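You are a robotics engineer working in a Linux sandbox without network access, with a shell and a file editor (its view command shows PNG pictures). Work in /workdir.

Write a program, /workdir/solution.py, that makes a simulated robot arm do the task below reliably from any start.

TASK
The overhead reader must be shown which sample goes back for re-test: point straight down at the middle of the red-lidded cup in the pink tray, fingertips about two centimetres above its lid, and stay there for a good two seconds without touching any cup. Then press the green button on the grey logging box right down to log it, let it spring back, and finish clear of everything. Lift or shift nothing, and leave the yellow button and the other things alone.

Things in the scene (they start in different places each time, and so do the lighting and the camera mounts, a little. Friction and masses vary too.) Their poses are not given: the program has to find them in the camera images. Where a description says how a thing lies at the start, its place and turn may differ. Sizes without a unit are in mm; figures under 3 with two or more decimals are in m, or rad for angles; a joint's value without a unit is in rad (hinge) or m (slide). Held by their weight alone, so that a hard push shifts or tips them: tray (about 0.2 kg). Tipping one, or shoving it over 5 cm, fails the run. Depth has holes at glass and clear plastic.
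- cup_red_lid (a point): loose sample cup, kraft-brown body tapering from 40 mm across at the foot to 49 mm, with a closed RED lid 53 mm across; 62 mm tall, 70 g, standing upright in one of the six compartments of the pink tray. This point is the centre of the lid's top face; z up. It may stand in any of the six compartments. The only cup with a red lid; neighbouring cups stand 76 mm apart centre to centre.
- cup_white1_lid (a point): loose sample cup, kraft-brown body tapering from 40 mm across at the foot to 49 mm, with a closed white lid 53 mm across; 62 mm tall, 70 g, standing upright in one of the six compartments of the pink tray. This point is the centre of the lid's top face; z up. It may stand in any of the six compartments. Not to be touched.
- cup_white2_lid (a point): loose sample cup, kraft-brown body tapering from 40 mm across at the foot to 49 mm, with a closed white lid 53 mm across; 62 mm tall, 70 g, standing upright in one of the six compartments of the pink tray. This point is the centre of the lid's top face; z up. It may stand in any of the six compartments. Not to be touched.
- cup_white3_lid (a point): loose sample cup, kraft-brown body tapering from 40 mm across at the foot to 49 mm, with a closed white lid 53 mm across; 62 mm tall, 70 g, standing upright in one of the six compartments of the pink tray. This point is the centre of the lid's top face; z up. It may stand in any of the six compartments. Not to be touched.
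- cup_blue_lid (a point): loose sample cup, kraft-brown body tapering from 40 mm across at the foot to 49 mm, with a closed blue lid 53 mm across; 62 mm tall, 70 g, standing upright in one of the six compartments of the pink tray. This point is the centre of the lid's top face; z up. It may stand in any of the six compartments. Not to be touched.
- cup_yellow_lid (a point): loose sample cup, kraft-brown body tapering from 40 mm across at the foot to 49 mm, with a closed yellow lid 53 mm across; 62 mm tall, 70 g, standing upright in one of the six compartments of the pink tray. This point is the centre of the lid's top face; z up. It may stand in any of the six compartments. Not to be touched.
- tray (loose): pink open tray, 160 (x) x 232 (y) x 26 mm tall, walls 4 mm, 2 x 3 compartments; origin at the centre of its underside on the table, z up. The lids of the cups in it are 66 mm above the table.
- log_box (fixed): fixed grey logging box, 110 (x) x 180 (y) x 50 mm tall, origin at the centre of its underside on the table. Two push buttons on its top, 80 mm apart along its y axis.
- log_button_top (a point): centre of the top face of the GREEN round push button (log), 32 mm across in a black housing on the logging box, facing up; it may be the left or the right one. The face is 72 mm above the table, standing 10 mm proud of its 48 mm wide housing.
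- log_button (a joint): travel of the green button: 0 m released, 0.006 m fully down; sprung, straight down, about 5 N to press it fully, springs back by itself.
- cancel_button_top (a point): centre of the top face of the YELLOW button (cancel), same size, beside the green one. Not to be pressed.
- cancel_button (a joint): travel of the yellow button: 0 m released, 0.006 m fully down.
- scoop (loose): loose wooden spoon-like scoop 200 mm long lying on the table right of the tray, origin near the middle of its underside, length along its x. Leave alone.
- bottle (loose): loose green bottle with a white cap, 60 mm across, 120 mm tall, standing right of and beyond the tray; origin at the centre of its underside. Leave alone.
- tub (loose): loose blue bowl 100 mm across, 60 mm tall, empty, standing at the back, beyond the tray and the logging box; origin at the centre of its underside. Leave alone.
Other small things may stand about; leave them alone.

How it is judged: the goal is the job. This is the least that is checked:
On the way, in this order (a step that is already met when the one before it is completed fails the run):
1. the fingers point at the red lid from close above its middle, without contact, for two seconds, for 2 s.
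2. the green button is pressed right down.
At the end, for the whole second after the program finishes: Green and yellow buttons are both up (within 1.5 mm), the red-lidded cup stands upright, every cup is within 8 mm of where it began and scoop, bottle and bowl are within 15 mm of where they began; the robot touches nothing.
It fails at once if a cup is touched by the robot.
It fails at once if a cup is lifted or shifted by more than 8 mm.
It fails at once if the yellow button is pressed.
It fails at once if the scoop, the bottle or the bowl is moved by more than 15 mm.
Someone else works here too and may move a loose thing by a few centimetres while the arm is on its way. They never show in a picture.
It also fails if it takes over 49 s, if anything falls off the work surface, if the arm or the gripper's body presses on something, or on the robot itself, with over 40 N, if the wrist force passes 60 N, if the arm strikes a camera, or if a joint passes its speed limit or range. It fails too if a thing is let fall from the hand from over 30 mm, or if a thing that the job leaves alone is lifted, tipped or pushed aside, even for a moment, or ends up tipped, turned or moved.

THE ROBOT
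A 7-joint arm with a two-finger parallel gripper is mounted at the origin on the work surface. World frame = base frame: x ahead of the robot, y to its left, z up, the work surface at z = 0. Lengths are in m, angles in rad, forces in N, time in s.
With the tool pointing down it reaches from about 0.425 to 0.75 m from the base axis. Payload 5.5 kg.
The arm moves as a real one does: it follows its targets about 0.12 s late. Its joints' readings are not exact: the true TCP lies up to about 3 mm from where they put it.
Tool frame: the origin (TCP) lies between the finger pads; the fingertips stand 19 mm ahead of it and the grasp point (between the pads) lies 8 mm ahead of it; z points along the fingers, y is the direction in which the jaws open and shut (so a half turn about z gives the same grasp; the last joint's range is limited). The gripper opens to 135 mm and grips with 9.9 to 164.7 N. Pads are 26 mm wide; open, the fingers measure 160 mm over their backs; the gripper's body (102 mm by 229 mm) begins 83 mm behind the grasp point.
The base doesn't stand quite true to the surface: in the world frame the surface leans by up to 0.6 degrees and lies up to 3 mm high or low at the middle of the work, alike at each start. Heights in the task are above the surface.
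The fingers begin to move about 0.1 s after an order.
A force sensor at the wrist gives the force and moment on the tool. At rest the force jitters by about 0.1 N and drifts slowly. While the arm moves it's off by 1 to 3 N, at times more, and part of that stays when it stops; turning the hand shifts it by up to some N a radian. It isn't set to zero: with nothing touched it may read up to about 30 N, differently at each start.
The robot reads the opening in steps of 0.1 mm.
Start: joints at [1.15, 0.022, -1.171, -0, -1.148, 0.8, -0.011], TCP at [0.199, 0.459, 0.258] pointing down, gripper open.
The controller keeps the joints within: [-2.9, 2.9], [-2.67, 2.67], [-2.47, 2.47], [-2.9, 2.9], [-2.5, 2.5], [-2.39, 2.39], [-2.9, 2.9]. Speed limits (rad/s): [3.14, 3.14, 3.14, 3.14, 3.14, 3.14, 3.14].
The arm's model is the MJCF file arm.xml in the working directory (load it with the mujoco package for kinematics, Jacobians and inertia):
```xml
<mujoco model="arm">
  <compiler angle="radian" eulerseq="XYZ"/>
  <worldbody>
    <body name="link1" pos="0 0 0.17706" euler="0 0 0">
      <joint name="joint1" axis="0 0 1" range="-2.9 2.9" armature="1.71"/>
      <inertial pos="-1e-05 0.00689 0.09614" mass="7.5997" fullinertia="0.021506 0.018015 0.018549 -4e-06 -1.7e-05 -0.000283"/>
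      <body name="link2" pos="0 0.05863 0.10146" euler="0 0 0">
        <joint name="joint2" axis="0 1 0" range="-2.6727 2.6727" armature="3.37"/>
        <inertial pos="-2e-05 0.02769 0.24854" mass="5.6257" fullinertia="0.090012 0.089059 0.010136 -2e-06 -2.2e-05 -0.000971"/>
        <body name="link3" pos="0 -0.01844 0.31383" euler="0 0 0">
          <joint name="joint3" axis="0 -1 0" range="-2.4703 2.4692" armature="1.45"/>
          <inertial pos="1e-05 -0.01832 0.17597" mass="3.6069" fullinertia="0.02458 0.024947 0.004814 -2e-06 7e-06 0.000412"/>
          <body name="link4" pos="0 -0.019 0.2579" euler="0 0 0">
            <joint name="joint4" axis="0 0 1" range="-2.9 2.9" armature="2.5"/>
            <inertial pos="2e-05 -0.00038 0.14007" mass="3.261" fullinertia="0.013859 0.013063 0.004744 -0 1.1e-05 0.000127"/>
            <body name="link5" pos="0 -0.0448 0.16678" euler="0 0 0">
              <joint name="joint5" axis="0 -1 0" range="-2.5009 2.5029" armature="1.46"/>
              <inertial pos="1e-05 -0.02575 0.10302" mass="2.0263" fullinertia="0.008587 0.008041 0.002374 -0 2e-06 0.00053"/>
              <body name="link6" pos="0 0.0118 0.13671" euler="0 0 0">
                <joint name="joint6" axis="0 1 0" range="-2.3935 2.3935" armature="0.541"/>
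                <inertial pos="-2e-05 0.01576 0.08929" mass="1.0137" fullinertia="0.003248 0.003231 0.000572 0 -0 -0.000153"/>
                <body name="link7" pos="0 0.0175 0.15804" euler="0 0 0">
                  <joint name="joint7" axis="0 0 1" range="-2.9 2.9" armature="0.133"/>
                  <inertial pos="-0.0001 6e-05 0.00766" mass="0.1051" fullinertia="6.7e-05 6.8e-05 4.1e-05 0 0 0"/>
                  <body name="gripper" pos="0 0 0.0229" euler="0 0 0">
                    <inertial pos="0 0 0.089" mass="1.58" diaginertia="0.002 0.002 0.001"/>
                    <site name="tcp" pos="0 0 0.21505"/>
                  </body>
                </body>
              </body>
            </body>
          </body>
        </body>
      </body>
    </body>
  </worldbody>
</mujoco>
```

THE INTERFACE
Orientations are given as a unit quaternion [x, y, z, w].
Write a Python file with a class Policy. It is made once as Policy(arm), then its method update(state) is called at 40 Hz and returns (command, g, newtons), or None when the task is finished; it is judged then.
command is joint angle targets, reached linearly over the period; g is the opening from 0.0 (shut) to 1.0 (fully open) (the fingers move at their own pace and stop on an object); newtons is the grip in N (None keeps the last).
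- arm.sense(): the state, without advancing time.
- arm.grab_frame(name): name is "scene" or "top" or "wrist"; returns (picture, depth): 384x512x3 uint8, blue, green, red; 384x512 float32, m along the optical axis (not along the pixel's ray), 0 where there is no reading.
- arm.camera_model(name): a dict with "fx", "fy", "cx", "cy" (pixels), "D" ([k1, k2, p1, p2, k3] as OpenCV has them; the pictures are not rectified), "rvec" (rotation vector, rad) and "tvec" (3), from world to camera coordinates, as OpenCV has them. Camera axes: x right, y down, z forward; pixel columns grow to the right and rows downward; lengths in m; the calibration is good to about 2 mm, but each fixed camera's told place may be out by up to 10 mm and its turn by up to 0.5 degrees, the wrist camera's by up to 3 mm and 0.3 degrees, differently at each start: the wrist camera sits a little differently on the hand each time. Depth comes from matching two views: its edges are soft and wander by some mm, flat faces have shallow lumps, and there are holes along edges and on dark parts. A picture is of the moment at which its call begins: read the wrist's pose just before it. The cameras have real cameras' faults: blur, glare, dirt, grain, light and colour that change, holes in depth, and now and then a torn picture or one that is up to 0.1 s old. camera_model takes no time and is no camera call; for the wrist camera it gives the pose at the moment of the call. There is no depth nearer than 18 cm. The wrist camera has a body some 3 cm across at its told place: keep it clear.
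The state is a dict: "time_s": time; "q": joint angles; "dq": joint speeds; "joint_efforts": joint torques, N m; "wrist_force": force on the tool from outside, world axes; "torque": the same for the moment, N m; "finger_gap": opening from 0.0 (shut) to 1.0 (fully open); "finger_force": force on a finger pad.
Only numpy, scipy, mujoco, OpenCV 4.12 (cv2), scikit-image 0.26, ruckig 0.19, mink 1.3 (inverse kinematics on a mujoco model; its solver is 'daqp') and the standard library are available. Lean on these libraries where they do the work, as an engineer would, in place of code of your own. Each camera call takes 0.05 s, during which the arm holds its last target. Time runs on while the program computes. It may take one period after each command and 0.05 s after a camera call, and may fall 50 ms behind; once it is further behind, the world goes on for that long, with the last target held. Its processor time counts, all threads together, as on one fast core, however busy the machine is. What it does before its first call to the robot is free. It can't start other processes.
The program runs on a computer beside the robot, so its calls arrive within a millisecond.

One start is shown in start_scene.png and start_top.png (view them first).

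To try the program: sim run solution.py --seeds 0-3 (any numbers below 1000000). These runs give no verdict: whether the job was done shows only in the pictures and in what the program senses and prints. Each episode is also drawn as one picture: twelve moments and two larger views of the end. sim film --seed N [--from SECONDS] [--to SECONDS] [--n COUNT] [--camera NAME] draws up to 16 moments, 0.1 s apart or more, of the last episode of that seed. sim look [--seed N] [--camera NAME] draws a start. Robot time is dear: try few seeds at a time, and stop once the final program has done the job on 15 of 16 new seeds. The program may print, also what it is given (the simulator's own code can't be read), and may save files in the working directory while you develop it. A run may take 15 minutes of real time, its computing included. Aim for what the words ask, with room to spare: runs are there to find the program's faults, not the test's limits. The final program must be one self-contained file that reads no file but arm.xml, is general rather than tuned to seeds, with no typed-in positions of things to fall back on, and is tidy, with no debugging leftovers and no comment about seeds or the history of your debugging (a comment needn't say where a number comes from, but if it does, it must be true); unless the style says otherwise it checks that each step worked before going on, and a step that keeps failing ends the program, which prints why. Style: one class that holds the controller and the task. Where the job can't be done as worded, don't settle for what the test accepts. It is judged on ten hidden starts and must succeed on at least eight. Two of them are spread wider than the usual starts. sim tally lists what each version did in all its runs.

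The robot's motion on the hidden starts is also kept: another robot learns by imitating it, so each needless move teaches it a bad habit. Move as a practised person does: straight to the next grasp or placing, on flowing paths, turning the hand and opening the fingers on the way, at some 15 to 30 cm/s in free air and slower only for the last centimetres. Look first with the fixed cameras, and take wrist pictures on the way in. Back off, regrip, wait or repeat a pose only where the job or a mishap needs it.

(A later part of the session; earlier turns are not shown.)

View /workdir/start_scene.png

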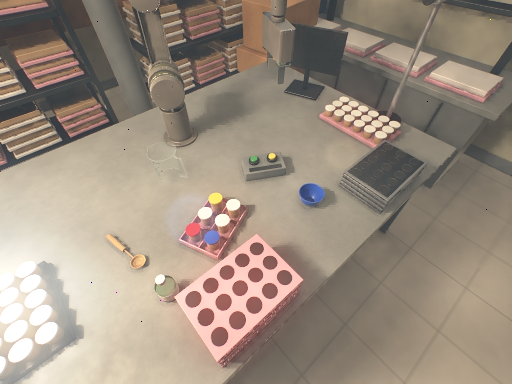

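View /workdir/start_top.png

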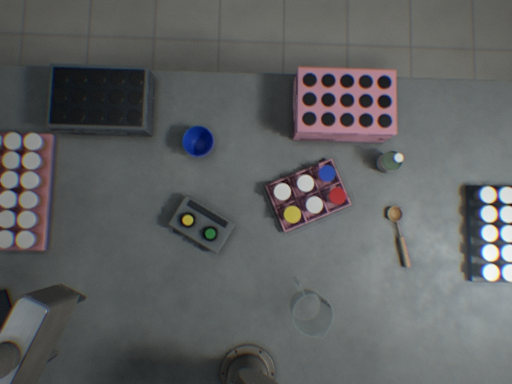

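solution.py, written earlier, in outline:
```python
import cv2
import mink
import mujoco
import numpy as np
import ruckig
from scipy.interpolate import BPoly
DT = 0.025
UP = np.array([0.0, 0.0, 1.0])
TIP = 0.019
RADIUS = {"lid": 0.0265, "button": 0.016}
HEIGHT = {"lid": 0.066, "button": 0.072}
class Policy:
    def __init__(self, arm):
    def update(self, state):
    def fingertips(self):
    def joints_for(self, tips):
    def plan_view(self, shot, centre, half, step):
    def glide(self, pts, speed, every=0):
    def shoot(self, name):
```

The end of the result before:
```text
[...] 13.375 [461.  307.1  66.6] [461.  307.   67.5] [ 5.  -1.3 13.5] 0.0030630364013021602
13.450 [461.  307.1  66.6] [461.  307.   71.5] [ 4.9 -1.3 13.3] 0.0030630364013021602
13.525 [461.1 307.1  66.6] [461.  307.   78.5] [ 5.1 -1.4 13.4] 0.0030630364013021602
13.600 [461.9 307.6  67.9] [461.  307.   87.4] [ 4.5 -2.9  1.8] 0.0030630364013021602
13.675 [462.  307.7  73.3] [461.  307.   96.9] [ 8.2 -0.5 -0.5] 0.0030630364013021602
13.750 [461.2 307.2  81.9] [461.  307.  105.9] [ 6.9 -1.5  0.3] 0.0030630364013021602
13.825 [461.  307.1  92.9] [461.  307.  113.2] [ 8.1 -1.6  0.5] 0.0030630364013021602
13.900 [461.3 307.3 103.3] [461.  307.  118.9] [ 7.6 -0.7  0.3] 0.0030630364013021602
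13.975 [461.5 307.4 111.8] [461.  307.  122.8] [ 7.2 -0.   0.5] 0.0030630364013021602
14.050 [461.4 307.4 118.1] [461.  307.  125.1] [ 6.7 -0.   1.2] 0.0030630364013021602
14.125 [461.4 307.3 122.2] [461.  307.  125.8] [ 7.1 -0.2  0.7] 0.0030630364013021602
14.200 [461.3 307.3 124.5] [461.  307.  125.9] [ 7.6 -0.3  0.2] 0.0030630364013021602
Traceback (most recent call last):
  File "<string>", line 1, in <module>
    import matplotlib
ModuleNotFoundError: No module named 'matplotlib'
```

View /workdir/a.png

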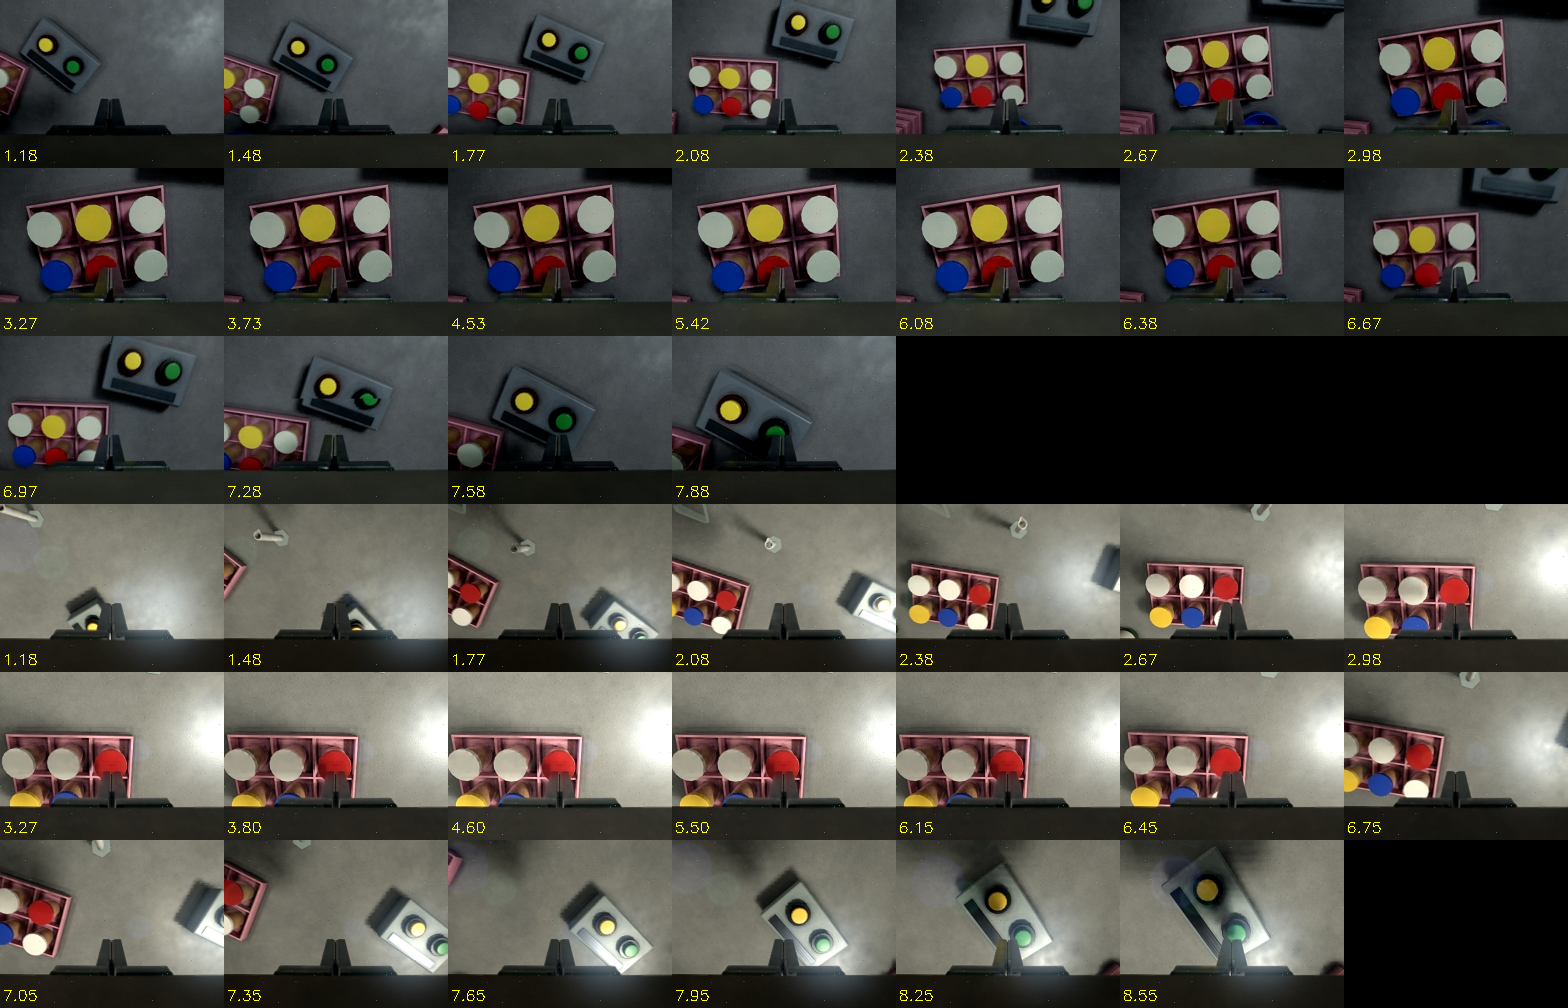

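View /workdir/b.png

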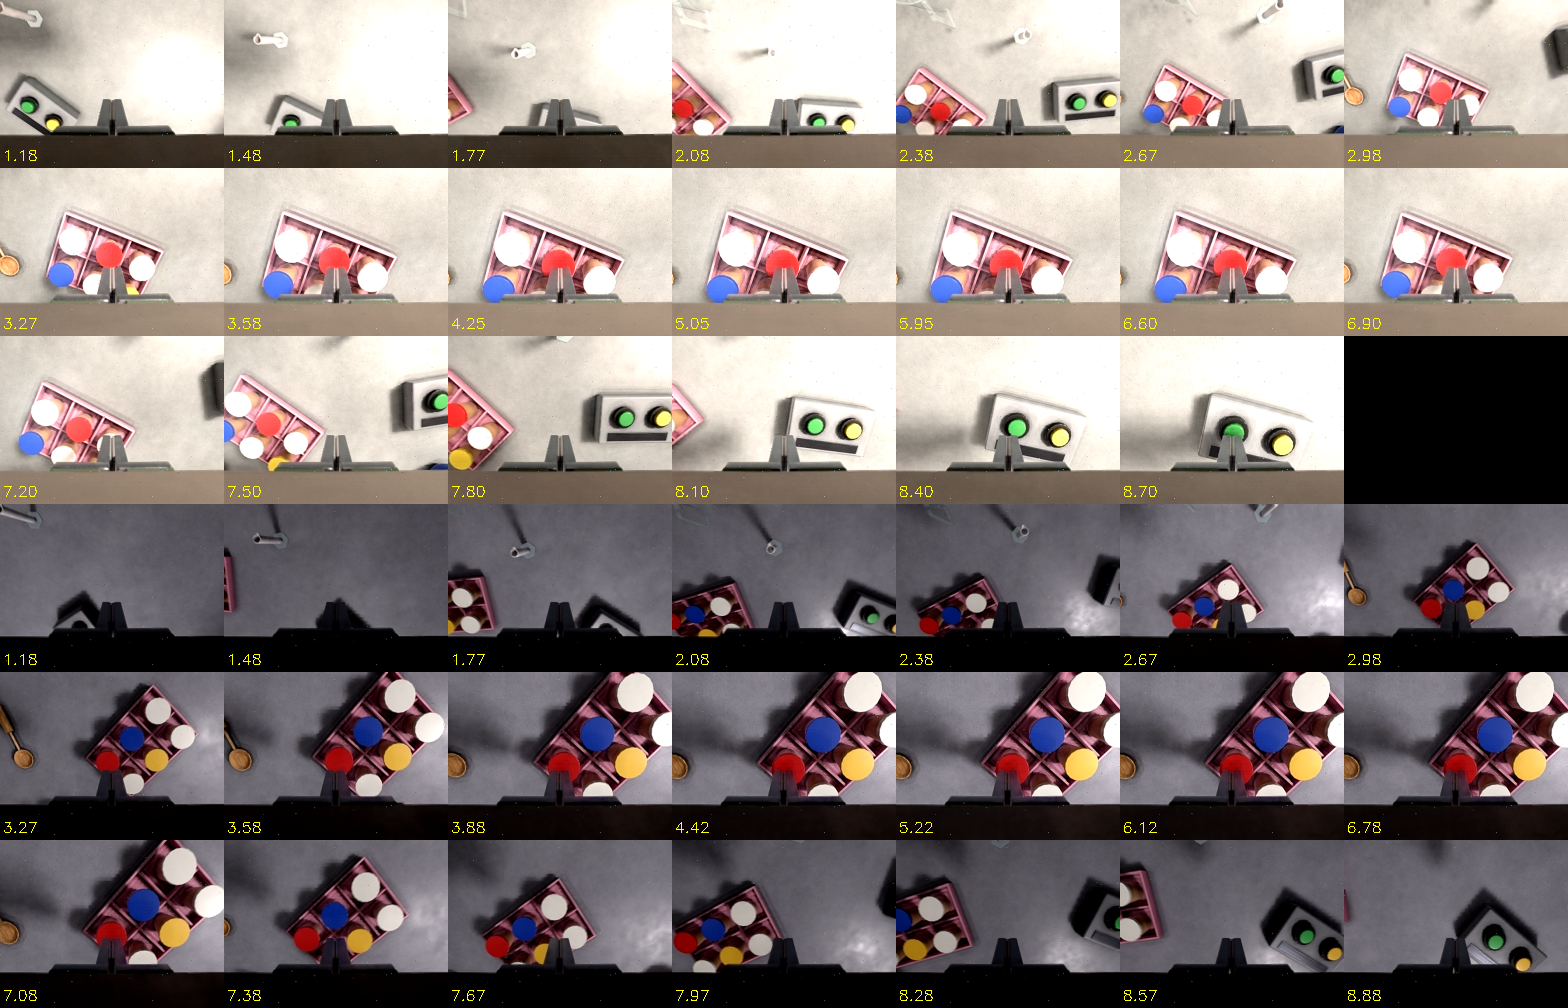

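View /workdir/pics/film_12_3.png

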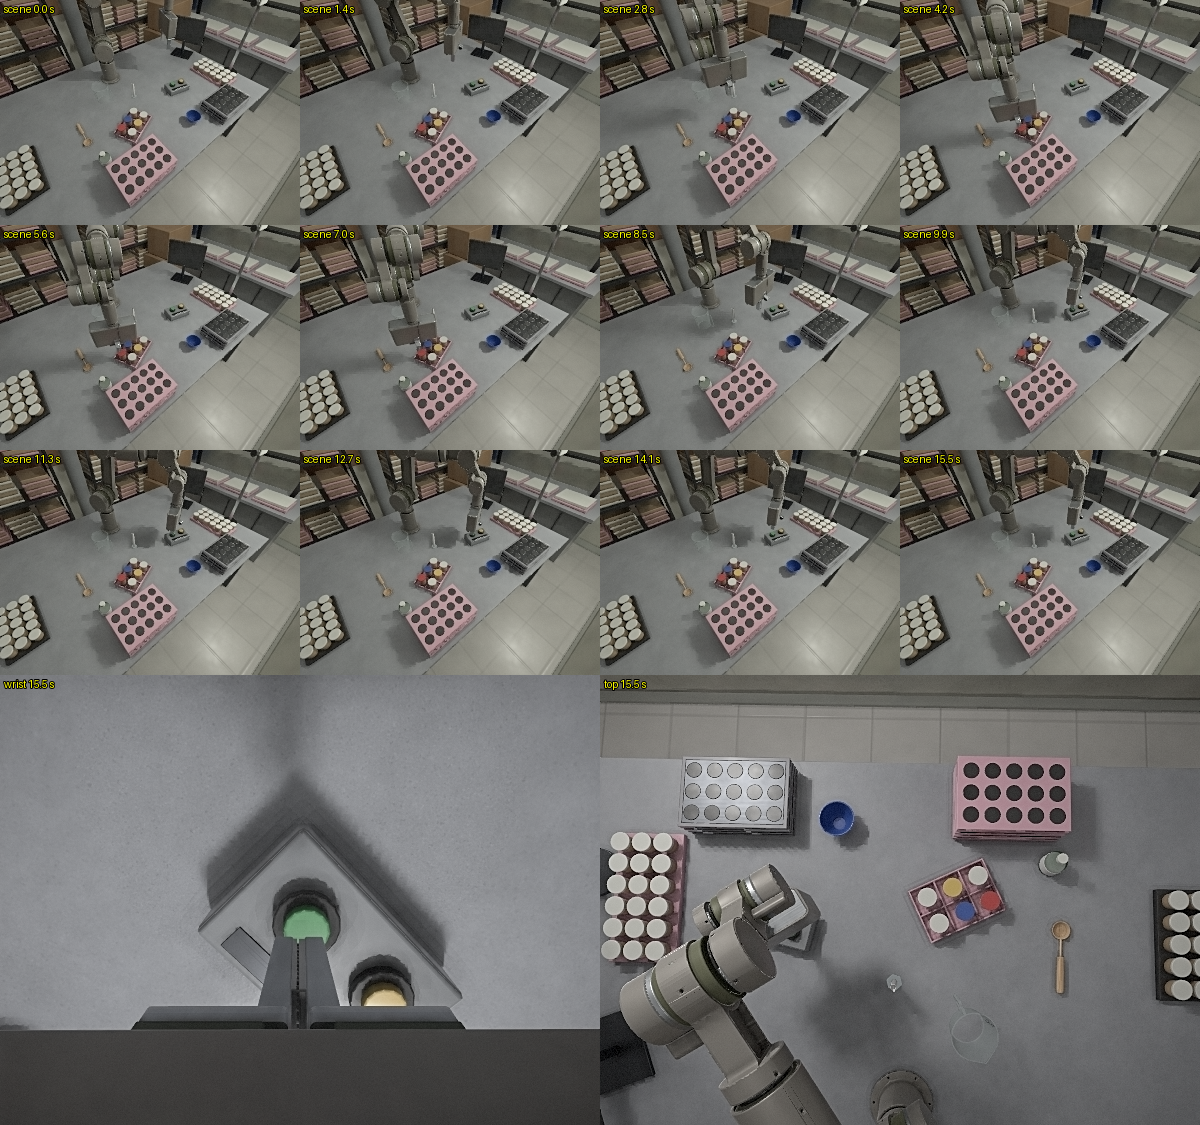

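```bash
cd /workdir; cat > solution.py <<'E'
"""Point at the red-lidded cup, then press the green button of the logging box.

A fixed camera finds both targets and the wrist camera refines them on the way in.
The shut fingers serve as the pointer; the wrist force tells when the button is down.
"""
import cv2
import mink
import mujoco
import numpy as np
import ruckig
from scipy.interpolate import BPoly
from scipy.ndimage import map_coordinates
from scipy.optimize import least_squares

DT = 0.025
CAMERA_TIME = 0.05
UP = np.array([0.0, 0.0, 1.0])
TIP = 0.019                 # fingertips ahead of the TCP
GRIP = 20.0

# Both targets are level coloured discs.
RADIUS = {"lid": 0.0265, "button": 0.016}
HEIGHT = {"lid": 0.066, "button": 0.072}
THICKNESS = {"lid": 0.007, "button": 0.010}
# The part of a wrist picture that the shut hand hides, with a margin, in pixels.
HAND_OUTLINE = np.array([[0, 384], [0, 292], [100, 292], [105, 277], [208, 277], [222, 216],
                         [290, 216], [304, 277], [407, 277], [412, 292], [512, 292], [512, 384]])

SPEED = 0.27
ARCH = 0.14                 # lift of the control points of the path from lid to button
LOOK_RANGE = 0.30           # wrist pictures are taken over this last stretch of a path
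LOOK_INTERVAL = 0.3
POINT_GAP = 0.020
POINT_TIME = 2.6
POINT_TOLERANCE = 0.004
PRESS_GAP = 0.008           # the force-guided stroke begins this far above the button
TOUCH_FORCE = 1.5
STOP_FORCE = 9.0            # well over the spring's 5 N, so only the end stop gives it
CLEARANCE = 0.07
TRIES = 3
POINT_DEADLINE = 25.0


class Policy:
    """Each step of the task is a generator of fingertip positions, one per period."""

    def __init__(self, arm):
        self.arm = arm
        model = mujoco.MjModel.from_xml_path("arm.xml")
        self.ordered = mink.Configuration(model)
        self.measured = mink.Configuration(model)
        self.limits = [mink.ConfigurationLimit(model)]
        self.tool_task = mink.FrameTask("tcp", "site", position_cost=1.0, orientation_cost=0.5)
        self.posture_task = mink.PostureTask(model, cost=3e-3)
        cv2.setNumThreads(1)

        self.state = arm.sense()
        self.ordered.update(self.state["q"])
        self.posture_task.set_target(self.state["q"])
        self.aim = self.fingertips()
        self.place = {}
        self.sightings = {target: [] for target in RADIUS}
        self.seen_at = dict.fromkeys(RADIUS, -np.inf)
        self.looked_at = -np.inf
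        self.steps = self.task()

    def update(self, state):
        self.state = state
        try:
            self.aim = next(self.steps)
        except StopIteration:
            return None
        except RuntimeError as reason:
            print(f"Gave up: {reason}")
            return None
        return self.joints_for(self.aim), 0.0, GRIP

    # ---- Task ----

    def task(self):
        yield from self.survey()
        yield from self.point_at_lid()
        yield from self.press_button()

    def survey(self):
        """Find both targets with the fixed cameras."""
        for camera in ("top", "scene") * TRIES:
            shot = self.shoot(camera)
            for target in RADIUS.keys() - self.place.keys():
                found = self.search(shot, target)
                if found is not None:
                    self.place[target] = found
            missing = RADIUS.keys() - self.place.keys()
            if not missing:
                return
            yield self.aim
        raise RuntimeError(f"the fixed cameras show no {' and no '.join(sorted(missing))}")

    def point_at_lid(self):
        """Hover over the lid, watching it; if it is moved, follow it and count afresh."""
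        overhead = np.r_[self.place["lid"][:2], self.aim[2]]
        yield from self.glide("lid", POINT_GAP, via=[overhead, overhead])
        since = self.now()
        while self.now() < POINT_DEADLINE:
            if self.look_is_due():
                self.look("lid")
            miss = np.linalg.norm(self.place["lid"] + POINT_GAP * UP - self.aim)
            if self.now() - self.seen_at["lid"] > 6 * LOOK_INTERVAL:
                yield from self.glide("lid", ARCH)
                yield from self.glide("lid", POINT_GAP)
                since = self.now()
            elif miss > POINT_TOLERANCE:
                yield from self.glide("lid", POINT_GAP)
                since = self.now()
            elif np.linalg.norm(self.fingertips() - self.aim) > POINT_TOLERANCE:
                since = self.now()
            elif self.now() - since >= POINT_TIME:
                print(f"Pointed at the red lid at {self.place['lid'].round(4)}.")
                return
            yield self.aim
        raise RuntimeError("could not keep the red lid in view under the fingers")

    def press_button(self):
        """Press the button to its end stop and rise clear of it."""
        via = [self.aim + ARCH * UP, self.place["button"] + ARCH * UP]
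        for _ in range(TRIES):
            yield from self.glide("button", PRESS_GAP, via=via, end_speed=0.02)
            via = []
            if self.sightings["button"]:
                fault = yield from self.stroke()
            else:
                fault = "the wrist camera does not show the green button"
            if fault is None:
                yield from self.glide("button", CLEARANCE, watch=False)
                yield from self.settle()
                return
            print(f"Press failed: {fault}.")
            yield from self.glide("button", ARCH, watch=False)
        raise RuntimeError(fault)

    def stroke(self):
        """Push down until the end stop is felt. Returns what went wrong, or None."""
        face = self.place["button"][2]
        free = []
        touched_at = None
        force = 0.0
        while force < STOP_FORCE:
            height = self.fingertips()[2]
            if self.aim[2] < face - 0.014:
                return "no end stop was felt"
            if len(free) < 5:
                free.append(self.state["wrist_force"][2])
            if force < TOUCH_FORCE:
                touched_at = height
            speed = np.interp(self.aim[2] - face, [-0.003, 0.002], [0.007, 0.02])
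            yield self.aim - speed * DT * UP
            force = self.state["wrist_force"][2] - np.median(free)
        for _ in range(8):
            yield self.aim
        travel = touched_at - self.fingertips()[2]
        if travel < 0.003:
            return "the fingers met something that did not give"
        print(f"Pressed the green button: {1000 * travel:.1f} mm from first touch to the stop.")
        return None

    # ---- Motion ----

    def now(self):
        return self.arm.sense()["time_s"]

    def fingertips(self):
        self.measured.update(self.state["q"])
        return self.measured.get_transform_frame_to_world("tcp", "site").apply(TIP * UP)

    def joints_for(self, tips):
        """Fingers straight down; the hand turns with the base, its camera on the base's side."""
        c, s = tips[:2] / np.hypot(*tips[:2])
        turn = mink.SO3.from_matrix(np.array([[-c, -s, 0], [-s, c, 0], [0, 0, -1]]))
        self.tool_task.set_target(mink.SE3.from_rotation_and_translation(turn, tips + TIP * UP))
        for _ in range(2):
            velocity = mink.solve_ik(self.ordered, [self.tool_task, self.posture_task], DT,
                                     "daqp", damping=1e-6, limits=self.limits)
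            self.ordered.integrate_inplace(velocity, DT)
        return self.ordered.q

    def glide(self, target, gap, via=(), end_speed=0.0, watch=True):
        """Follow a Bezier curve to `gap` above a target, blending in what the wrist sees."""
        planned = self.place[target]
        controls = np.array([self.aim, *via, planned + gap * UP])
        curve = BPoly(controls[:, None], [0, 1])(np.linspace(0, 1, 200))
        arc = np.r_[0, np.cumsum(np.linalg.norm(np.diff(curve, axis=0), axis=1))]
        timing = self.timing(arc[-1], end_speed)

        steering = ruckig.Ruckig(3, DT)
        shift, shifted = ruckig.InputParameter(3), ruckig.OutputParameter(3)
        shift.current_position = [0.0] * 3
        shift.max_velocity, shift.max_acceleration, shift.max_jerk = [0.12] * 3, [0.5] * 3, [4] * 3

        start = self.now()
        shoot_now = False
        while True:
            if shoot_now:
                self.look(target)
            t = self.now() + DT - start
            left = arc[-1] - timing.at_time(min(t, timing.duration))[0][0]
            shoot_now = watch and 0.015 < left < LOOK_RANGE and self.look_is_due()
            if shoot_now:
                t += CAMERA_TIME / 2    # a lead that evens out the halt during the camera call
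            along = timing.at_time(min(t, timing.duration))[0][0]
            shift.target_position = self.place[target] - planned
            steered = steering.update(shift, shifted) == ruckig.Result.Finished
            shifted.pass_to_input(shift)
            yield np.array([np.interp(along, arc, c) for c in curve.T]) + shifted.new_position
            if t >= timing.duration and steered:
                return

    @staticmethod
    def timing(length, end_speed):
        """Jerk-limited progress along a path, braking more gently than it sets off."""
        wish = ruckig.InputParameter(1)
        wish.current_position, wish.target_position = [0.0], [length]
        wish.target_velocity, wish.max_velocity = [end_speed], [SPEED]
        wish.max_acceleration, wish.min_acceleration, wish.max_jerk = [0.6], [-0.3], [3.0]
        trajectory = ruckig.Trajectory(1)
        ruckig.Ruckig(1).calculate(wish, trajectory)
        return trajectory

    def settle(self):
        """Let the arm catch up with its aim."""
        for _ in range(round(2 / DT)):
            if np.linalg.norm(self.fingertips() - self.aim) < 0.002:
                return
            yield self.aim
        raise RuntimeError("the arm does not reach its aim")

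    # ---- Vision ----

    def shoot(self, camera):
        return self.arm.camera_model(camera), *self.arm.grab_frame(camera)

    def look_is_due(self):
        return self.now() - self.looked_at >= LOOK_INTERVAL - DT

    def look(self, target):
        """Take a wrist picture. The median of three sightings outvotes a torn or stale one."""
        self.looked_at = self.now()
        found = self.measure(self.shoot("wrist"), target)
        if found is not None:
            self.seen_at[target] = self.looked_at
            self.sightings[target].append(found)
            votes = [self.place[target], *self.sightings[target]]
            self.place[target] = np.median(votes[-3:], axis=0)

    def search(self, shot, target):
        """A target's place in a fixed camera's picture, by colour, size and height, or None."""
        step = 0.004
        corner = np.array([0.2, -0.7, HEIGHT[target]])
        picture, z, seen = self.plan_view(shot, corner, (170, 350), step)
        table = seen & (np.abs(z) < 0.025)
        if table.sum() < 1000:
            return None
        grey = np.median(picture[table], axis=0) + 1
        colour = self.colour_score(picture * (grey.mean() / grey), target)
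        radius = RADIUS[target] / step
        contrast = (cv2.GaussianBlur(colour, (0, 0), radius / 2)
                    - cv2.GaussianBlur(colour, (0, 0), radius * 1.5))
        rows, columns = np.indices(z.shape)
        for _ in range(6):
            _, peak, _, pixel = cv2.minMaxLoc(contrast)
            if peak < 0.04:
                break
            distance = step * np.hypot(columns - pixel[0], rows - pixel[1])
            contrast[distance < 2 * RADIUS[target]] = 0
            height = z - self.median(z[table & (distance < 0.2)])
            face = distance < 0.7 * RADIUS[target]
            around = (distance > 0.035) & (distance < 0.1)
            at_height = abs(self.median(height[face]) - HEIGHT[target]) < 0.018
            in_company = np.mean(np.abs(height[around] - 0.055) < 0.025) > 0.08  # cups, or the box
            if at_height and in_company and colour[face].mean() > (0.3 if target == "lid" else 0.1):
                return corner + step * np.r_[pixel, 0]
        return None

    def measure(self, shot, target):
        """A target's place in a wrist picture, from the visible part of its rim, or None."""
        step, size = 0.001, 260
        radius = RADIUS[target] / step
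        corner = self.place[target] - step * np.array([size / 2, size / 2, 0])
        _, z, _ = self.plan_view(shot, corner, (size // 4,) * 2, 4 * step, HAND_OUTLINE)
        table = self.median(z[np.abs(z) < 0.012])
        if np.isfinite(table):
            corner[2] = table + HEIGHT[target]
        picture, z, seen = self.plan_view(shot, corner, (size, size), step, HAND_OUTLINE)
        colour = self.colour_score(picture, target) * seen

        # Every edge votes for the centre one radius up its slope.
        reach = int(radius) + 4
        dy, dx = np.mgrid[-reach:reach + 1, -reach:reach + 1].astype(np.float32)
        ring = np.exp(-0.5 * ((np.hypot(dx, dy) - radius) / 1.5) ** 2)
        inner = cv2.erode(seen.astype(np.uint8), np.ones((5, 5), np.uint8))
        level = cv2.blur(colour, (9, 9)).max()
        if level < (0.3 if target == "lid" else 0.1):
            return None
        colour = np.clip(colour / level, 0.3, 0.9)
        slope_y, slope_x = np.gradient(colour) * inner
        votes = -cv2.filter2D(slope_x, -1, ring * dx) - cv2.filter2D(slope_y, -1, ring * dy)
        centre = np.array(cv2.minMaxLoc(votes)[3], float)

        # The rim lies where the colour falls most steeply along each spoke.
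        angles = np.linspace(0, 2 * np.pi, 72, endpoint=False)
        spokes = np.c_[np.cos(angles), np.sin(angles)]
        radii = radius + np.arange(-5, 5.1, 0.25)
        samples = (centre + spokes[:, None] * radii[:, None]).transpose(2, 0, 1)[::-1]
        fall = -np.gradient(map_coordinates(colour, samples, order=1), radii, axis=1)
        in_view = map_coordinates(inner, samples, order=0).all(axis=1)
        sharp = in_view & (fall.max(axis=1) > 0.04)
        if sharp.sum() < 16:
            return None
        rim = (centre + spokes * radii[fall.argmax(axis=1), None])[sharp]

        # On the side that faces the camera, the outline is the disc's lower edge.
        eye = (self.camera_position(shot[0]) - corner) / step
        lower_rim = rim + (rim - eye[:2]) * THICKNESS[target] / step / eye[2]
        edges = np.array([rim, lower_rim])
        fit = least_squares(lambda c: np.linalg.norm(edges - c, axis=2).min(axis=0) - radius,
                            centre, loss="soft_l1", f_scale=0.5, max_nfev=12)
        if np.sum(np.abs(fit.fun) < 2) < max(16, 0.6 * in_view.sum()):
            return None
        return corner + step * np.r_[fit.x, 0]

    def plan_view(self, shot, corner, size, step, hidden=None):
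        """Resample a shot on a level grid at `corner`, with columns along x and rows along y.

        Returns the colours, the world z of what each cell shows (NaN in depth holes)
        and which cells are in view.
        """
        camera, picture, depth = shot
        rotation = cv2.Rodrigues(camera["rvec"])[0]
        to_camera = np.c_[step * rotation[:, :2], rotation @ corner + camera["tvec"]]
        lens = np.array([[camera["fx"], 0, camera["cx"]], [0, camera["fy"], camera["cy"]], [0, 0, 1]])
        maps = cv2.initUndistortRectifyMap(lens, camera["D"], np.linalg.inv(to_camera), np.eye(3),
                                           size, cv2.CV_32FC1)
        clear = np.ones(depth.shape, np.uint8)
        if hidden is not None:
            cv2.fillPoly(clear, [hidden], 0)
        seen = cv2.remap(clear, *maps, cv2.INTER_NEAREST) > 0
        depth = cv2.remap(depth, *maps, cv2.INTER_NEAREST)
        rows, columns = np.indices(depth.shape)
        grid_depth = to_camera[2, 0] * columns + to_camera[2, 1] * rows + to_camera[2, 2]
        eye_z = self.camera_position(camera)[2]
        z = np.where(seen & (depth > 0), eye_z + (corner[2] - eye_z) * depth / grid_depth, np.nan)
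        return cv2.remap(picture, *maps, cv2.INTER_LINEAR).astype(np.float32), z, seen

    @staticmethod
    def camera_position(camera):
        return -cv2.Rodrigues(camera["rvec"])[0].T @ camera["tvec"]

    @staticmethod
    def colour_score(picture, target):
        """How purely red (lid) or green (button) each pixel is; dark pixels count for less."""
        blue, green, red = cv2.split(cv2.GaussianBlur(picture, (0, 0), 0.8))
        own, other = (red, green) if target == "lid" else (green, red)
        return np.maximum(own - np.maximum(other, blue), 0) / (own + 30)

    @staticmethod
    def median(values):
        """Median of the valid readings, or NaN if there are too few."""
        values = values[np.isfinite(values)]
        return np.median(values) if len(values) >= 5 else np.nan
E
cat > off.py <<'E'
import pickle,glob,cv2,numpy as np,time,sys
from solution import *
np.set_printoptions(precision=1,suppress=True)
P=Policy.__new__(Policy)
mm=lambda x:None if x is None else x*1000
if len(sys.argv)<2:
  for f in sorted(glob.glob('data/p_*')):
    d=pickle.load(open(f,'rb'))
    for k in RADIUS:
        t=time.process_time();r=[mm(P.search((d[n][0],*fr),k)) for n in('top','scene') for fr in d[n][1]];print(k,*r,'%.0fms'%((time.process_time()-t)*250))
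for f in sys.argv[1:] or sorted(glob.glob('data/r_*')):
    log,shots,pl=pickle.load(open(f,'rb'));P.place=pl;print(f,pl)
    for n,st,sh,_ in shots:
        if n!='wrist':continue
        o=[]
        for k in RADIUS:
            t=time.process_time();r=P.measure(sh,k);t=time.process_time()-t
            if r is not None:
                h=int(RADIUS[k]*500);_,z,_=P.plan_view(sh,r-[h/1e3,h/1e3,0],(2*h,2*h),.001,HAND_OUTLINE)
                o+=[k,mm(r),'zface %.1f'%(P.median(z)*1e3),'%.0fms'%(t*1e3)]
        print('  %.2f'%st['time_s'],*o)
E
python3 off.py; python3 - <<'E'
import pickle,glob,numpy as np
for f in sorted(glob.glob('/workdir/data/r_*')):
    log,_,_=pickle.load(open(f,'rb'))
    print(' | '.join('%.1f %.1f %.1f'%(b[1][2]*1e3,b[2][2]*1e3,b[0]['wrist_force'][2]-log[-130][0]['wrist_force'][2]) for b in log[-56:-20:2]))
E
```

```text
lid [ 556. -236.   66.] [ 556. -236.   66.] [ 564. -232.   66.] [ 560. -232.   66.] 7ms
button [464. 308.  72.] [464. 308.  72.] [472. 300.  72.] [472. 300.  72.] 6ms
lid [488. -68.  66.] [488. -68.  66.] [484. -64.  66.] [484. -64.  66.] 6ms
button [452. 412.  72.] [456. 412.  72.] [448. 412.  72.] [448. 412.  72.] 5ms
lid [ 516. -196.   66.] [ 516. -196.   66.] [ 500. -200.   66.] [ 504. -196.   66.] 7ms
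button [504. 168.  72.] [504. 168.  72.] [488. 172.  72.] [488. 172.  72.] 6ms
lid [628.  64.  66.] [628.  64.  66.] [644.  48.  66.] [644.  48.  66.] 6ms
button [380. 248.  72.] [380. 248.  72.] [396. 232.  72.] [396. 232.  72.] 5ms
lid [504.  48.  66.] [504.  44.  66.] [504.  44.  66.] [504.  44.  66.] 7ms
button [456. 384.  72.] [456. 384.  72.] [452. 388.  72.] [452. 388.  72.] 6ms
lid [ 536. -136.   66.] [ 536. -136.   66.] [ 544. -132.   66.] [ 544. -132.   66.] 6ms
button [492. 272.  72.] [492. 272.  72.] [496. 272.  72.] [496. 276.  72.] 5ms
lid [584. -56.  66.] [584. -56.  66.] [588. -64.  66.] [588. -60.  66.] 6ms
button [476. 248.  72.] [476. 248.  72.] [476. 236.  72.] [476. 232.  72.] 5ms
lid [624. -92.  66.] [624. -92.  66.] [624. -84.  66.] [624. -84.  66.] 5ms
button [384. 316.  72.] [384. 316.  72.] [388. 324.  72.] [388. 324.  72.] 5ms
data/r_1799214258895662877.pkl {'lid': array([0.6, 0.1, 0.1]), 'button': array([0.4, 0.2, 0.1])}
  0.28 button [392.8 238.3  71.5] zface nan 16ms
  0.57 button [391.8 237.9  71.7] zface 71.1 15ms
  0.88 button [391.8 237.6  71.6] zface 71.3 14ms
  1.18 button [391.4 237.4  71.5] zface 71.3 14ms
  1.48 lid [639.9  55.6  68.9] zface 65.6 11ms button [391.3 236.7  71.5] zface 71.4 14ms
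  1.77 lid [640.9  54.2  67.9] zface 65.8 10ms button [391.1 235.7  71.7] zface 71.2 14ms
  2.08 lid [641.5  51.6  66.3] zface 65.4 10ms button [391.4 234.8  71.8] zface 71.3 14ms
  2.38 lid [641.4  50.3  66.4] zface 65.6 11ms button [390.9 235.1  71.7] zface 70.8 13ms
  2.67 lid [641.   49.4  66. ] zface 65.4 11ms
  2.98 lid [640.6  49.6  66. ] zface 65.4 11ms
  3.27 lid [640.4  49.3  65.8] zface 65.5 12ms
  3.73 lid [640.5  49.4  65.9] zface 65.2 12ms
  4.53 lid [640.4  49.3  65.9] zface 65.4 11ms
  5.42 lid [640.3  49.5  65.9] zface 65.3 11ms
  6.08 lid [640.4  49.4  65.9] zface 65.4 11ms
  6.38 lid [640.3  49.5  65.9] zface 65.5 10ms
  6.67 lid [641.5  49.2  66.3] zface 65.5 10ms
  6.97 lid [641.5  50.3  67. ] zface 65.5 11ms button [387.1 236.7  72. ] zface 71.1 14ms
  7.28 lid [630.9  63.8  70. ] zface nan 10ms
  7.58 lid [534.6  58.6  69.8] zface 40.1 11ms button [390.8 237.7  71.6] zface 71.5 14ms
  7.88
data/r_1799214259784386873.pkl {'lid': array([ 0.5, -0.1,  0.1]), 'button': array([0.5, 0.4, 0.1])}
  0.28 button [445.1 414.7  71.5] zface 71.3 13ms
  0.57
  0.88
  1.18
  1.48
  1.77 lid [484.  -67.4  64.1] zface 63.1 8ms
  2.08 lid [485.1 -67.8  64.2] zface 63.7 9ms
  2.38 lid [485.3 -68.4  64.4] zface 64.0 9ms
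  2.67 lid [485.7 -70.   64.6] zface 64.0 10ms
  2.98 lid [485.5 -69.3  64.5] zface 64.2 9ms
  3.27 lid [485.7 -68.7  64.4] zface 64.1 10ms
  3.80 lid [485.7 -68.9  64.4] zface 64.0 10ms
  4.60 lid [485.8 -69.1  64.5] zface 63.9 10ms
  5.50 lid [485.9 -69.5  64.5] zface 63.9 10ms
  6.15 lid [486.  -69.3  64.4] zface 64.0 10ms
  6.45 lid [485.4 -69.4  64.5] zface 64.0 10ms
  6.75 lid [485.3 -68.3  64.2] zface 63.8 10ms
  7.05 lid [484.7 -68.2  64. ] zface 63.4 11ms
  7.35 lid [485.6 -66.6  63.9] zface 63.1 11ms button [449.3 417.3  72.9] zface 73.0 16ms
  7.65 button [447.4 410.6  73.1] zface 72.9 14ms
  7.95 button [447.1 410.3  73. ] zface 72.8 14ms
  8.25 button [449.2 412.3  72.5] zface 72.3 14ms
  8.55 button [449.4 415.   72.2] zface 72.2 14ms
data/r_1799214260250343946.pkl {'lid': array([ 0.5, -0.2,  0.1]), 'button': array([0.5, 0.2, 0.1])}
  0.28
  0.57
  0.88
  1.18 button [499.  175.3  72.2] zface 72.8 15ms
  1.48
  1.77
  2.08 lid [ 516.  -196.6   65.7] zface 65.3 11ms button [498.9 173.8  71.5] zface nan 15ms
  2.38 lid [ 516.  -197.8   65.1] zface 65.1 13ms button [499.9 170.6  71.2] zface 71.5 16ms
  2.67 lid [ 515.4 -198.9   64.6] zface 64.9 11ms button [500.6 169.6  71.1] zface 70.8 14ms
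  2.98 lid [ 514.8 -200.3   64.4] zface 64.4 10ms
  3.27 lid [ 514.5 -200.2   64.3] zface 64.3 10ms
  3.58 lid [ 514.3 -200.1   64.2] zface 64.3 10ms
  4.25 lid [ 514.3 -200.    64.2] zface 64.2 11ms
  5.05 lid [ 514.3 -200.1   64.2] zface 64.3 10ms
  5.95 lid [ 514.2 -200.    64.2] zface 64.3 10ms
  6.60 lid [ 514.2 -200.1   64.2] zface 64.3 10ms
  6.90 lid [ 514.3 -200.2   64.2] zface 64.2 10ms
  7.20 lid [ 515.2 -200.4   64.3] zface 64.6 12ms
  7.50 lid [ 515.6 -199.6   64.8] zface 64.7 11ms button [500.9 170.5  71.2] zface 71.1 14ms
  7.80 lid [ 515.5 -198.6   65. ] zface 64.9 10ms button [500.7 169.9  71.3] zface 71.2 14ms
  8.10 button [501.4 169.7  71.3] zface 71.6 14ms
  8.40 button [500.1 170.5  71.5] zface 72.0 15ms
  8.70 button [500.2 170.5  71.5] zface 72.0 15ms
data/r_1799214260887661752.pkl {'lid': array([ 0.6, -0.2,  0.1]), 'button': array([0.5, 0.3, 0.1])}
  0.28
  0.57 button [469.3 315.4  72.7] zface 72.8 14ms
  0.88
  1.18
  1.48
  1.77
  2.08 lid [ 565.9 -224.4   65.9] zface 65.6 10ms button [460.9 315.5  72.8] zface 73.3 14ms
  2.38 lid [ 562.  -225.8   65.2] zface 65.5 12ms
  2.67 lid [ 559.4 -227.4   64.9] zface 65.5 11ms
  2.98 lid [ 559.3 -228.    64.7] zface 65.2 10ms
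  3.27 lid [ 559.1 -230.2   64.8] zface 64.9 11ms
  3.58 lid [ 559.3 -229.7   64.7] zface 64.8 10ms
  3.88 lid [ 559.2 -230.1   64.6] zface 64.9 12ms
  4.42 lid [ 559.7 -229.2   64.6] zface 65.0 10ms
  5.22 lid [ 559.8 -229.2   64.6] zface 64.7 11ms
  6.12 lid [ 559.7 -229.1   64.6] zface 64.6 11ms
  6.78 lid [ 559.6 -229.5   64.6] zface 65.0 11ms
  7.08 lid [ 559.3 -230.1   64.6] zface 64.8 11ms
  7.38 lid [ 559.2 -230.    64.6] zface 65.1 10ms
  7.67 lid [ 559.7 -228.8   64.8] zface 65.1 11ms
  7.97 lid [ 559.8 -228.3   65.1] zface 65.2 9ms
  8.28 button [465.5 320.2  72.7] zface nan 16ms
  8.57 button [463.5 314.6  72.6] zface 73.3 15ms
  8.88 button [464.  314.9  72.7] zface 73.1 15ms
  9.18 button [463.9 314.3  72.7] zface 73.2 14ms
  9.47
66.7 65.9 4.3 | 66.4 65.6 4.4 | 66.1 65.3 6.1 | 66.0 65.3 11.4 | 66.0 65.3 13.4 | 66.0 65.3 14.0 | 66.0 65.3 14.2 | 66.0 65.3 14.3 | 66.0 65.3 14.2 | 66.0 65.3 14.3 | 66.0 65.8 14.2 | 66.0 66.9 14.2 | 66.0 69.3 14.1 | 66.0 73.0 14.2 | 66.0 77.9 13.9 | 66.7 83.7 2.3 | 69.1 90.0 1.6 | 73.4 96.3 -0.9
67.7 66.8 4.6 | 67.4 66.5 5.0 | 67.1 66.2 8.5 | 67.0 66.2 11.0 | 67.0 66.2 12.6 | 67.0 66.2 13.4 | 67.0 66.2 13.3 | 67.0 66.2 13.3 | 67.0 66.2 13.3 | 67.0 66.2 13.2 | 67.0 66.7 13.3 | 67.0 67.8 13.1 | 67.0 70.2 13.1 | 67.0 73.9 13.1 | 67.0 78.8 13.1 | 67.3 84.6 3.2 | 69.5 90.9 2.4 | 73.4 97.2 0.0
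66.7 65.9 3.9 | 66.5 65.6 4.2 | 66.1 65.3 5.7 | 66.0 65.3 10.4 | 66.0 65.3 12.1 | 66.0 65.3 12.8 | 66.0 65.3 13.1 | 66.0 65.3 13.1 | 66.0 65.3 13.2 | 66.0 65.3 13.1 | 66.0 65.8 13.1 | 66.0 66.9 13.1 | 66.0 69.3 12.9 | 66.0 73.0 13.1 | 66.0 77.9 13.2 | 66.5 83.7 2.7 | 68.8 90.0 1.3 | 72.8 96.3 -0.6
67.3 66.5 4.5 | 67.0 66.2 4.6 | 66.8 65.9 4.6 | 66.6 65.9 10.5 | 66.6 65.9 12.3 | 66.6 65.9 12.8 | 66.6 65.9 13.1 | 66.6 65.9 13.1 | 66.6 65.9 13.2 | 66.6 65.9 13.1 | 66.6 66.4 13.1 | 66.6 67.5 13.1 | 66.6 69.9 13.1 | 66.6 73.6 13.0 | 66.6 78.5 13.1 | 67.0 84.3 2.3 | 69.3 90.6 1.4 | 73.3 96.9 -0.9
```

```bash
cd /workdir; python3 - <<'E'
s=open('solution.py').read()
def rep(a,b):
    global s
    assert s.count(a)==1,a
    s=s.replace(a,b)
rep('''        _, z, _ = self.plan_view(shot, corner, (size // 4,) * 2, 4 * step, HAND_OUTLINE)
        table = self.median(z[np.abs(z) < 0.012])
        if np.isfinite(table):
            corner[2] = table + HEIGHT[target]
''','')
rep('''        return corner + step * np.r_[fit.x, 0]
''','''
        # The depth on the face, where there is any, places the centre along its line of sight.
        rows, columns = np.indices(z.shape)
        face_z = self.median(z[np.hypot(columns - fit.x[0], rows - fit.x[1]) < 0.7 * radius])
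        if np.isnan(face_z):
            face_z = corner[2]
        if abs(face_z - HEIGHT[target]) > 0.012:
            return None
        sight = np.r_[fit.x, 0] - eye
        return corner + step * (eye + sight) + sight * (face_z - corner[2]) / sight[2]
''')
rep('''        since = self.now()
        while self.now() < POINT_DEADLINE:''','''        since = self.now()
        confirmed_from_above = False
        while self.now() < POINT_DEADLINE:''')
rep('''            if self.now() - self.seen_at["lid"] > 6 * LOOK_INTERVAL:
                yield from self.glide("lid", ARCH)
                yield from self.glide("lid", POINT_GAP)
''','''            last_seen = self.seen_at["lid"]
            if self.now() - last_seen > LOST_TIME and not confirmed_from_above:
                print("Lost sight of the red lid; looking from higher up.")
                yield from self.glide("lid", ARCH)
                yield from self.glide("lid", POINT_GAP)
                confirmed_from_above = self.seen_at["lid"] > last_seen
''')
rep('''            elif miss > POINT_TOLERANCE:
''','''            elif miss > POINT_TOLERANCE:
                print(f"The red lid is {1000 * miss:.0f} mm off; following it.")
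''')
rep("POINT_GAP = 0.020\n","LOST_TIME = 1.8\nPOINT_GAP = 0.020\n")
rep("STOP_FORCE = 9.0 ","STOP_FORCE = 10.0")
rep("# lift of the control points of the path from lid to button","# lift for the path from lid to button, and for a fresh look")
rep('''        for _ in range(8):
            yield self.aim
        travel = touched_at - self.fingertips()[2]
        if travel < 0.003:
            return "the fingers met something that did not give"
        print(f"Pressed the green button: {1000 * travel:.1f} mm from first touch to the stop.")
''','''        for _ in range(round(PRESS_TIME / DT)):
            yield self.aim
        felt, seen = np.array([touched_at, face]) - self.fingertips()[2]
        if felt < TRAVEL / 2 and abs(seen - TRAVEL) > 0.0025:
            return "the fingers met something that did not give"
        print(f"Pressed the green button to its stop, {1000 * seen:.1f} mm below its face "
              f"and {1000 * felt:.1f} mm after first touch.")
''')
rep("TOUCH_FORCE = 1.5\n","PRESS_TIME = 0.15\nTRAVEL = 0.006\nTOUCH_FORCE = 1.5\n")
open('solution.py','w').write(s)
E
python3 - <<'E'
import pickle,glob,numpy as np
from solution import *
P=Policy.__new__(Policy)
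for f in sorted(glob.glob('data/r_*')):
    _,shots,_=pickle.load(open(f,'rb'))
    for n,st,sh,_ in shots[:10]:
        c,_,z=sh;R=cv2.Rodrigues(c['rvec'])[0];v,u=np.mgrid[:384,:512]
        Q=(np.dstack([(u-c['cx'])/c['fx']*z,(v-c['cy'])/c['fy']*z,z])@R+P.camera_position(c))[(z>0)]
        A=Q[(abs(Q[:,0]-.32)<.06)&(abs(Q[:,1]-.02)<.06)&(Q[:,2]>.04)&(Q[:,2]<.22)]
        B=Q[(abs(Q[:,0]-.82)<.06)&(abs(Q[:,1]+.28)<.06)]
        if len(A)>10:print(n,np.median(A,0).round(3),np.percentile(A[:,2],98).round(3),np.median(B[:,2]) if n=='top' else '')
E
mkdir -p old; mv data/r_* old; cat solution.py logtail.py > dev.py; sim run dev.py --seeds 4-9
```

```text
top [0.334 0.028 0.074] 0.09 0.12131525273390831
wrist [0.324 0.044 0.101] 0.127 
wrist [0.326 0.04  0.105] 0.128 
wrist [0.327 0.037 0.111] 0.127 
wrist [0.328 0.028 0.117] 0.127 
wrist [0.327 0.029 0.112] 0.127 
wrist [0.338 0.023 0.066] 0.092 
top [0.332 0.03  0.088] 0.102 0.11934566802435054
wrist [0.325 0.043 0.1  ] 0.128 
wrist [0.326 0.038 0.108] 0.129 
wrist [0.326 0.033 0.109] 0.128 
wrist [0.328 0.028 0.12 ] 0.129 
wrist [0.326 0.029 0.12 ] 0.128 
wrist [0.332 0.021 0.104] 0.126 
top [0.331 0.022 0.084] 0.096 0.12051280824366972
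wrist [0.323 0.042 0.101] 0.129 
wrist [0.325 0.037 0.102] 0.129 
wrist [0.325 0.033 0.107] 0.128 
wrist [0.326 0.027 0.124] 0.129 
wrist [0.324 0.028 0.119] 0.129 
wrist [0.335 0.02  0.086] 0.125 
seed 4: ran (11.37 s)
  peaks (forces smoothed over 0.04 s; joint_speed as a share of its limit): {'wrist_N': 16.34, 'joint_speed': 0.22}
  printed:
    Pointed at the red lid at [0.5145 0.0449 0.0618].
    Pressed the green button to its stop, 2.3 mm below its face and 6.7 mm after first touch.
    data/r_1799215096697293119.pkl
seed 5: ran (11.97 s)
  peaks (forces smoothed over 0.04 s; joint_speed as a share of its limit): {'wrist_N': 15.44, 'joint_speed': 0.2}
  printed:
    Pointed at the red lid at [ 0.5861 -0.0536  0.0626].
    Pressed the green button to its stop, 3.3 mm below its face and 6.1 mm after first touch.
    data/r_1799215097339808569.pkl
seed 6: ran (12.95 s)
  peaks (forces smoothed over 0.04 s; joint_speed as a share of its limit): {'wrist_N': 15.73, 'joint_speed': 0.21}
  printed:
    Pointed at the red lid at [ 0.5413 -0.1328  0.0662].
    Pressed the green button to its stop, 7.5 mm below its face and 6.2 mm after first touch.
    data/r_1799215098466966665.pkl
seed 7: ran (13.07 s)
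  peaks (forces smoothed over 0.04 s; joint_speed as a share of its limit): {'wrist_N': 15.29, 'joint_speed': 0.2}
  printed:
    Pointed at the red lid at [ 0.6298 -0.087   0.065 ].
    Pressed the green button to its stop, 6.1 mm below its face and 6.5 mm after first touch.
    data/r_1799215098216137036.pkl
seed 8: ran (11.97 s)
  peaks (forces smoothed over 0.04 s; joint_speed as a share of its limit): {'wrist_N': 16.6, 'joint_speed': 0.22}
  printed:
    Pointed at the red lid at [ 0.5149 -0.053   0.065 ].
    Pressed the green button to its stop, 6.5 mm below its face and 6.5 mm after first touch.
    data/r_1799215113569581067.pkl
seed 9: ran (13.02 s)
  peaks (forces smoothed over 0.04 s; joint_speed as a share of its limit): {'wrist_N': 14.74, 'joint_speed': 0.2}
  printed:
    Pointed at the red lid at [ 0.6545 -0.1885  0.0629].
    Pressed the green button to its stop, 3.6 mm below its face and 6.4 mm after first touch.
    data/r_1799215115333970189.pkl
seed 4 drawn, picture: /workdir/pics/film_18_4.png
seed 5 drawn, picture: /workdir/pics/film_18_5.png
seed 6 drawn, picture: /workdir/pics/film_18_6.png
seed 7 drawn, picture: /workdir/pics/film_18_7.png
seed 8 drawn, picture: /workdir/pics/film_18_8.png
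seed 9 drawn, picture: /workdir/pics/film_18_9.png
6 run
```

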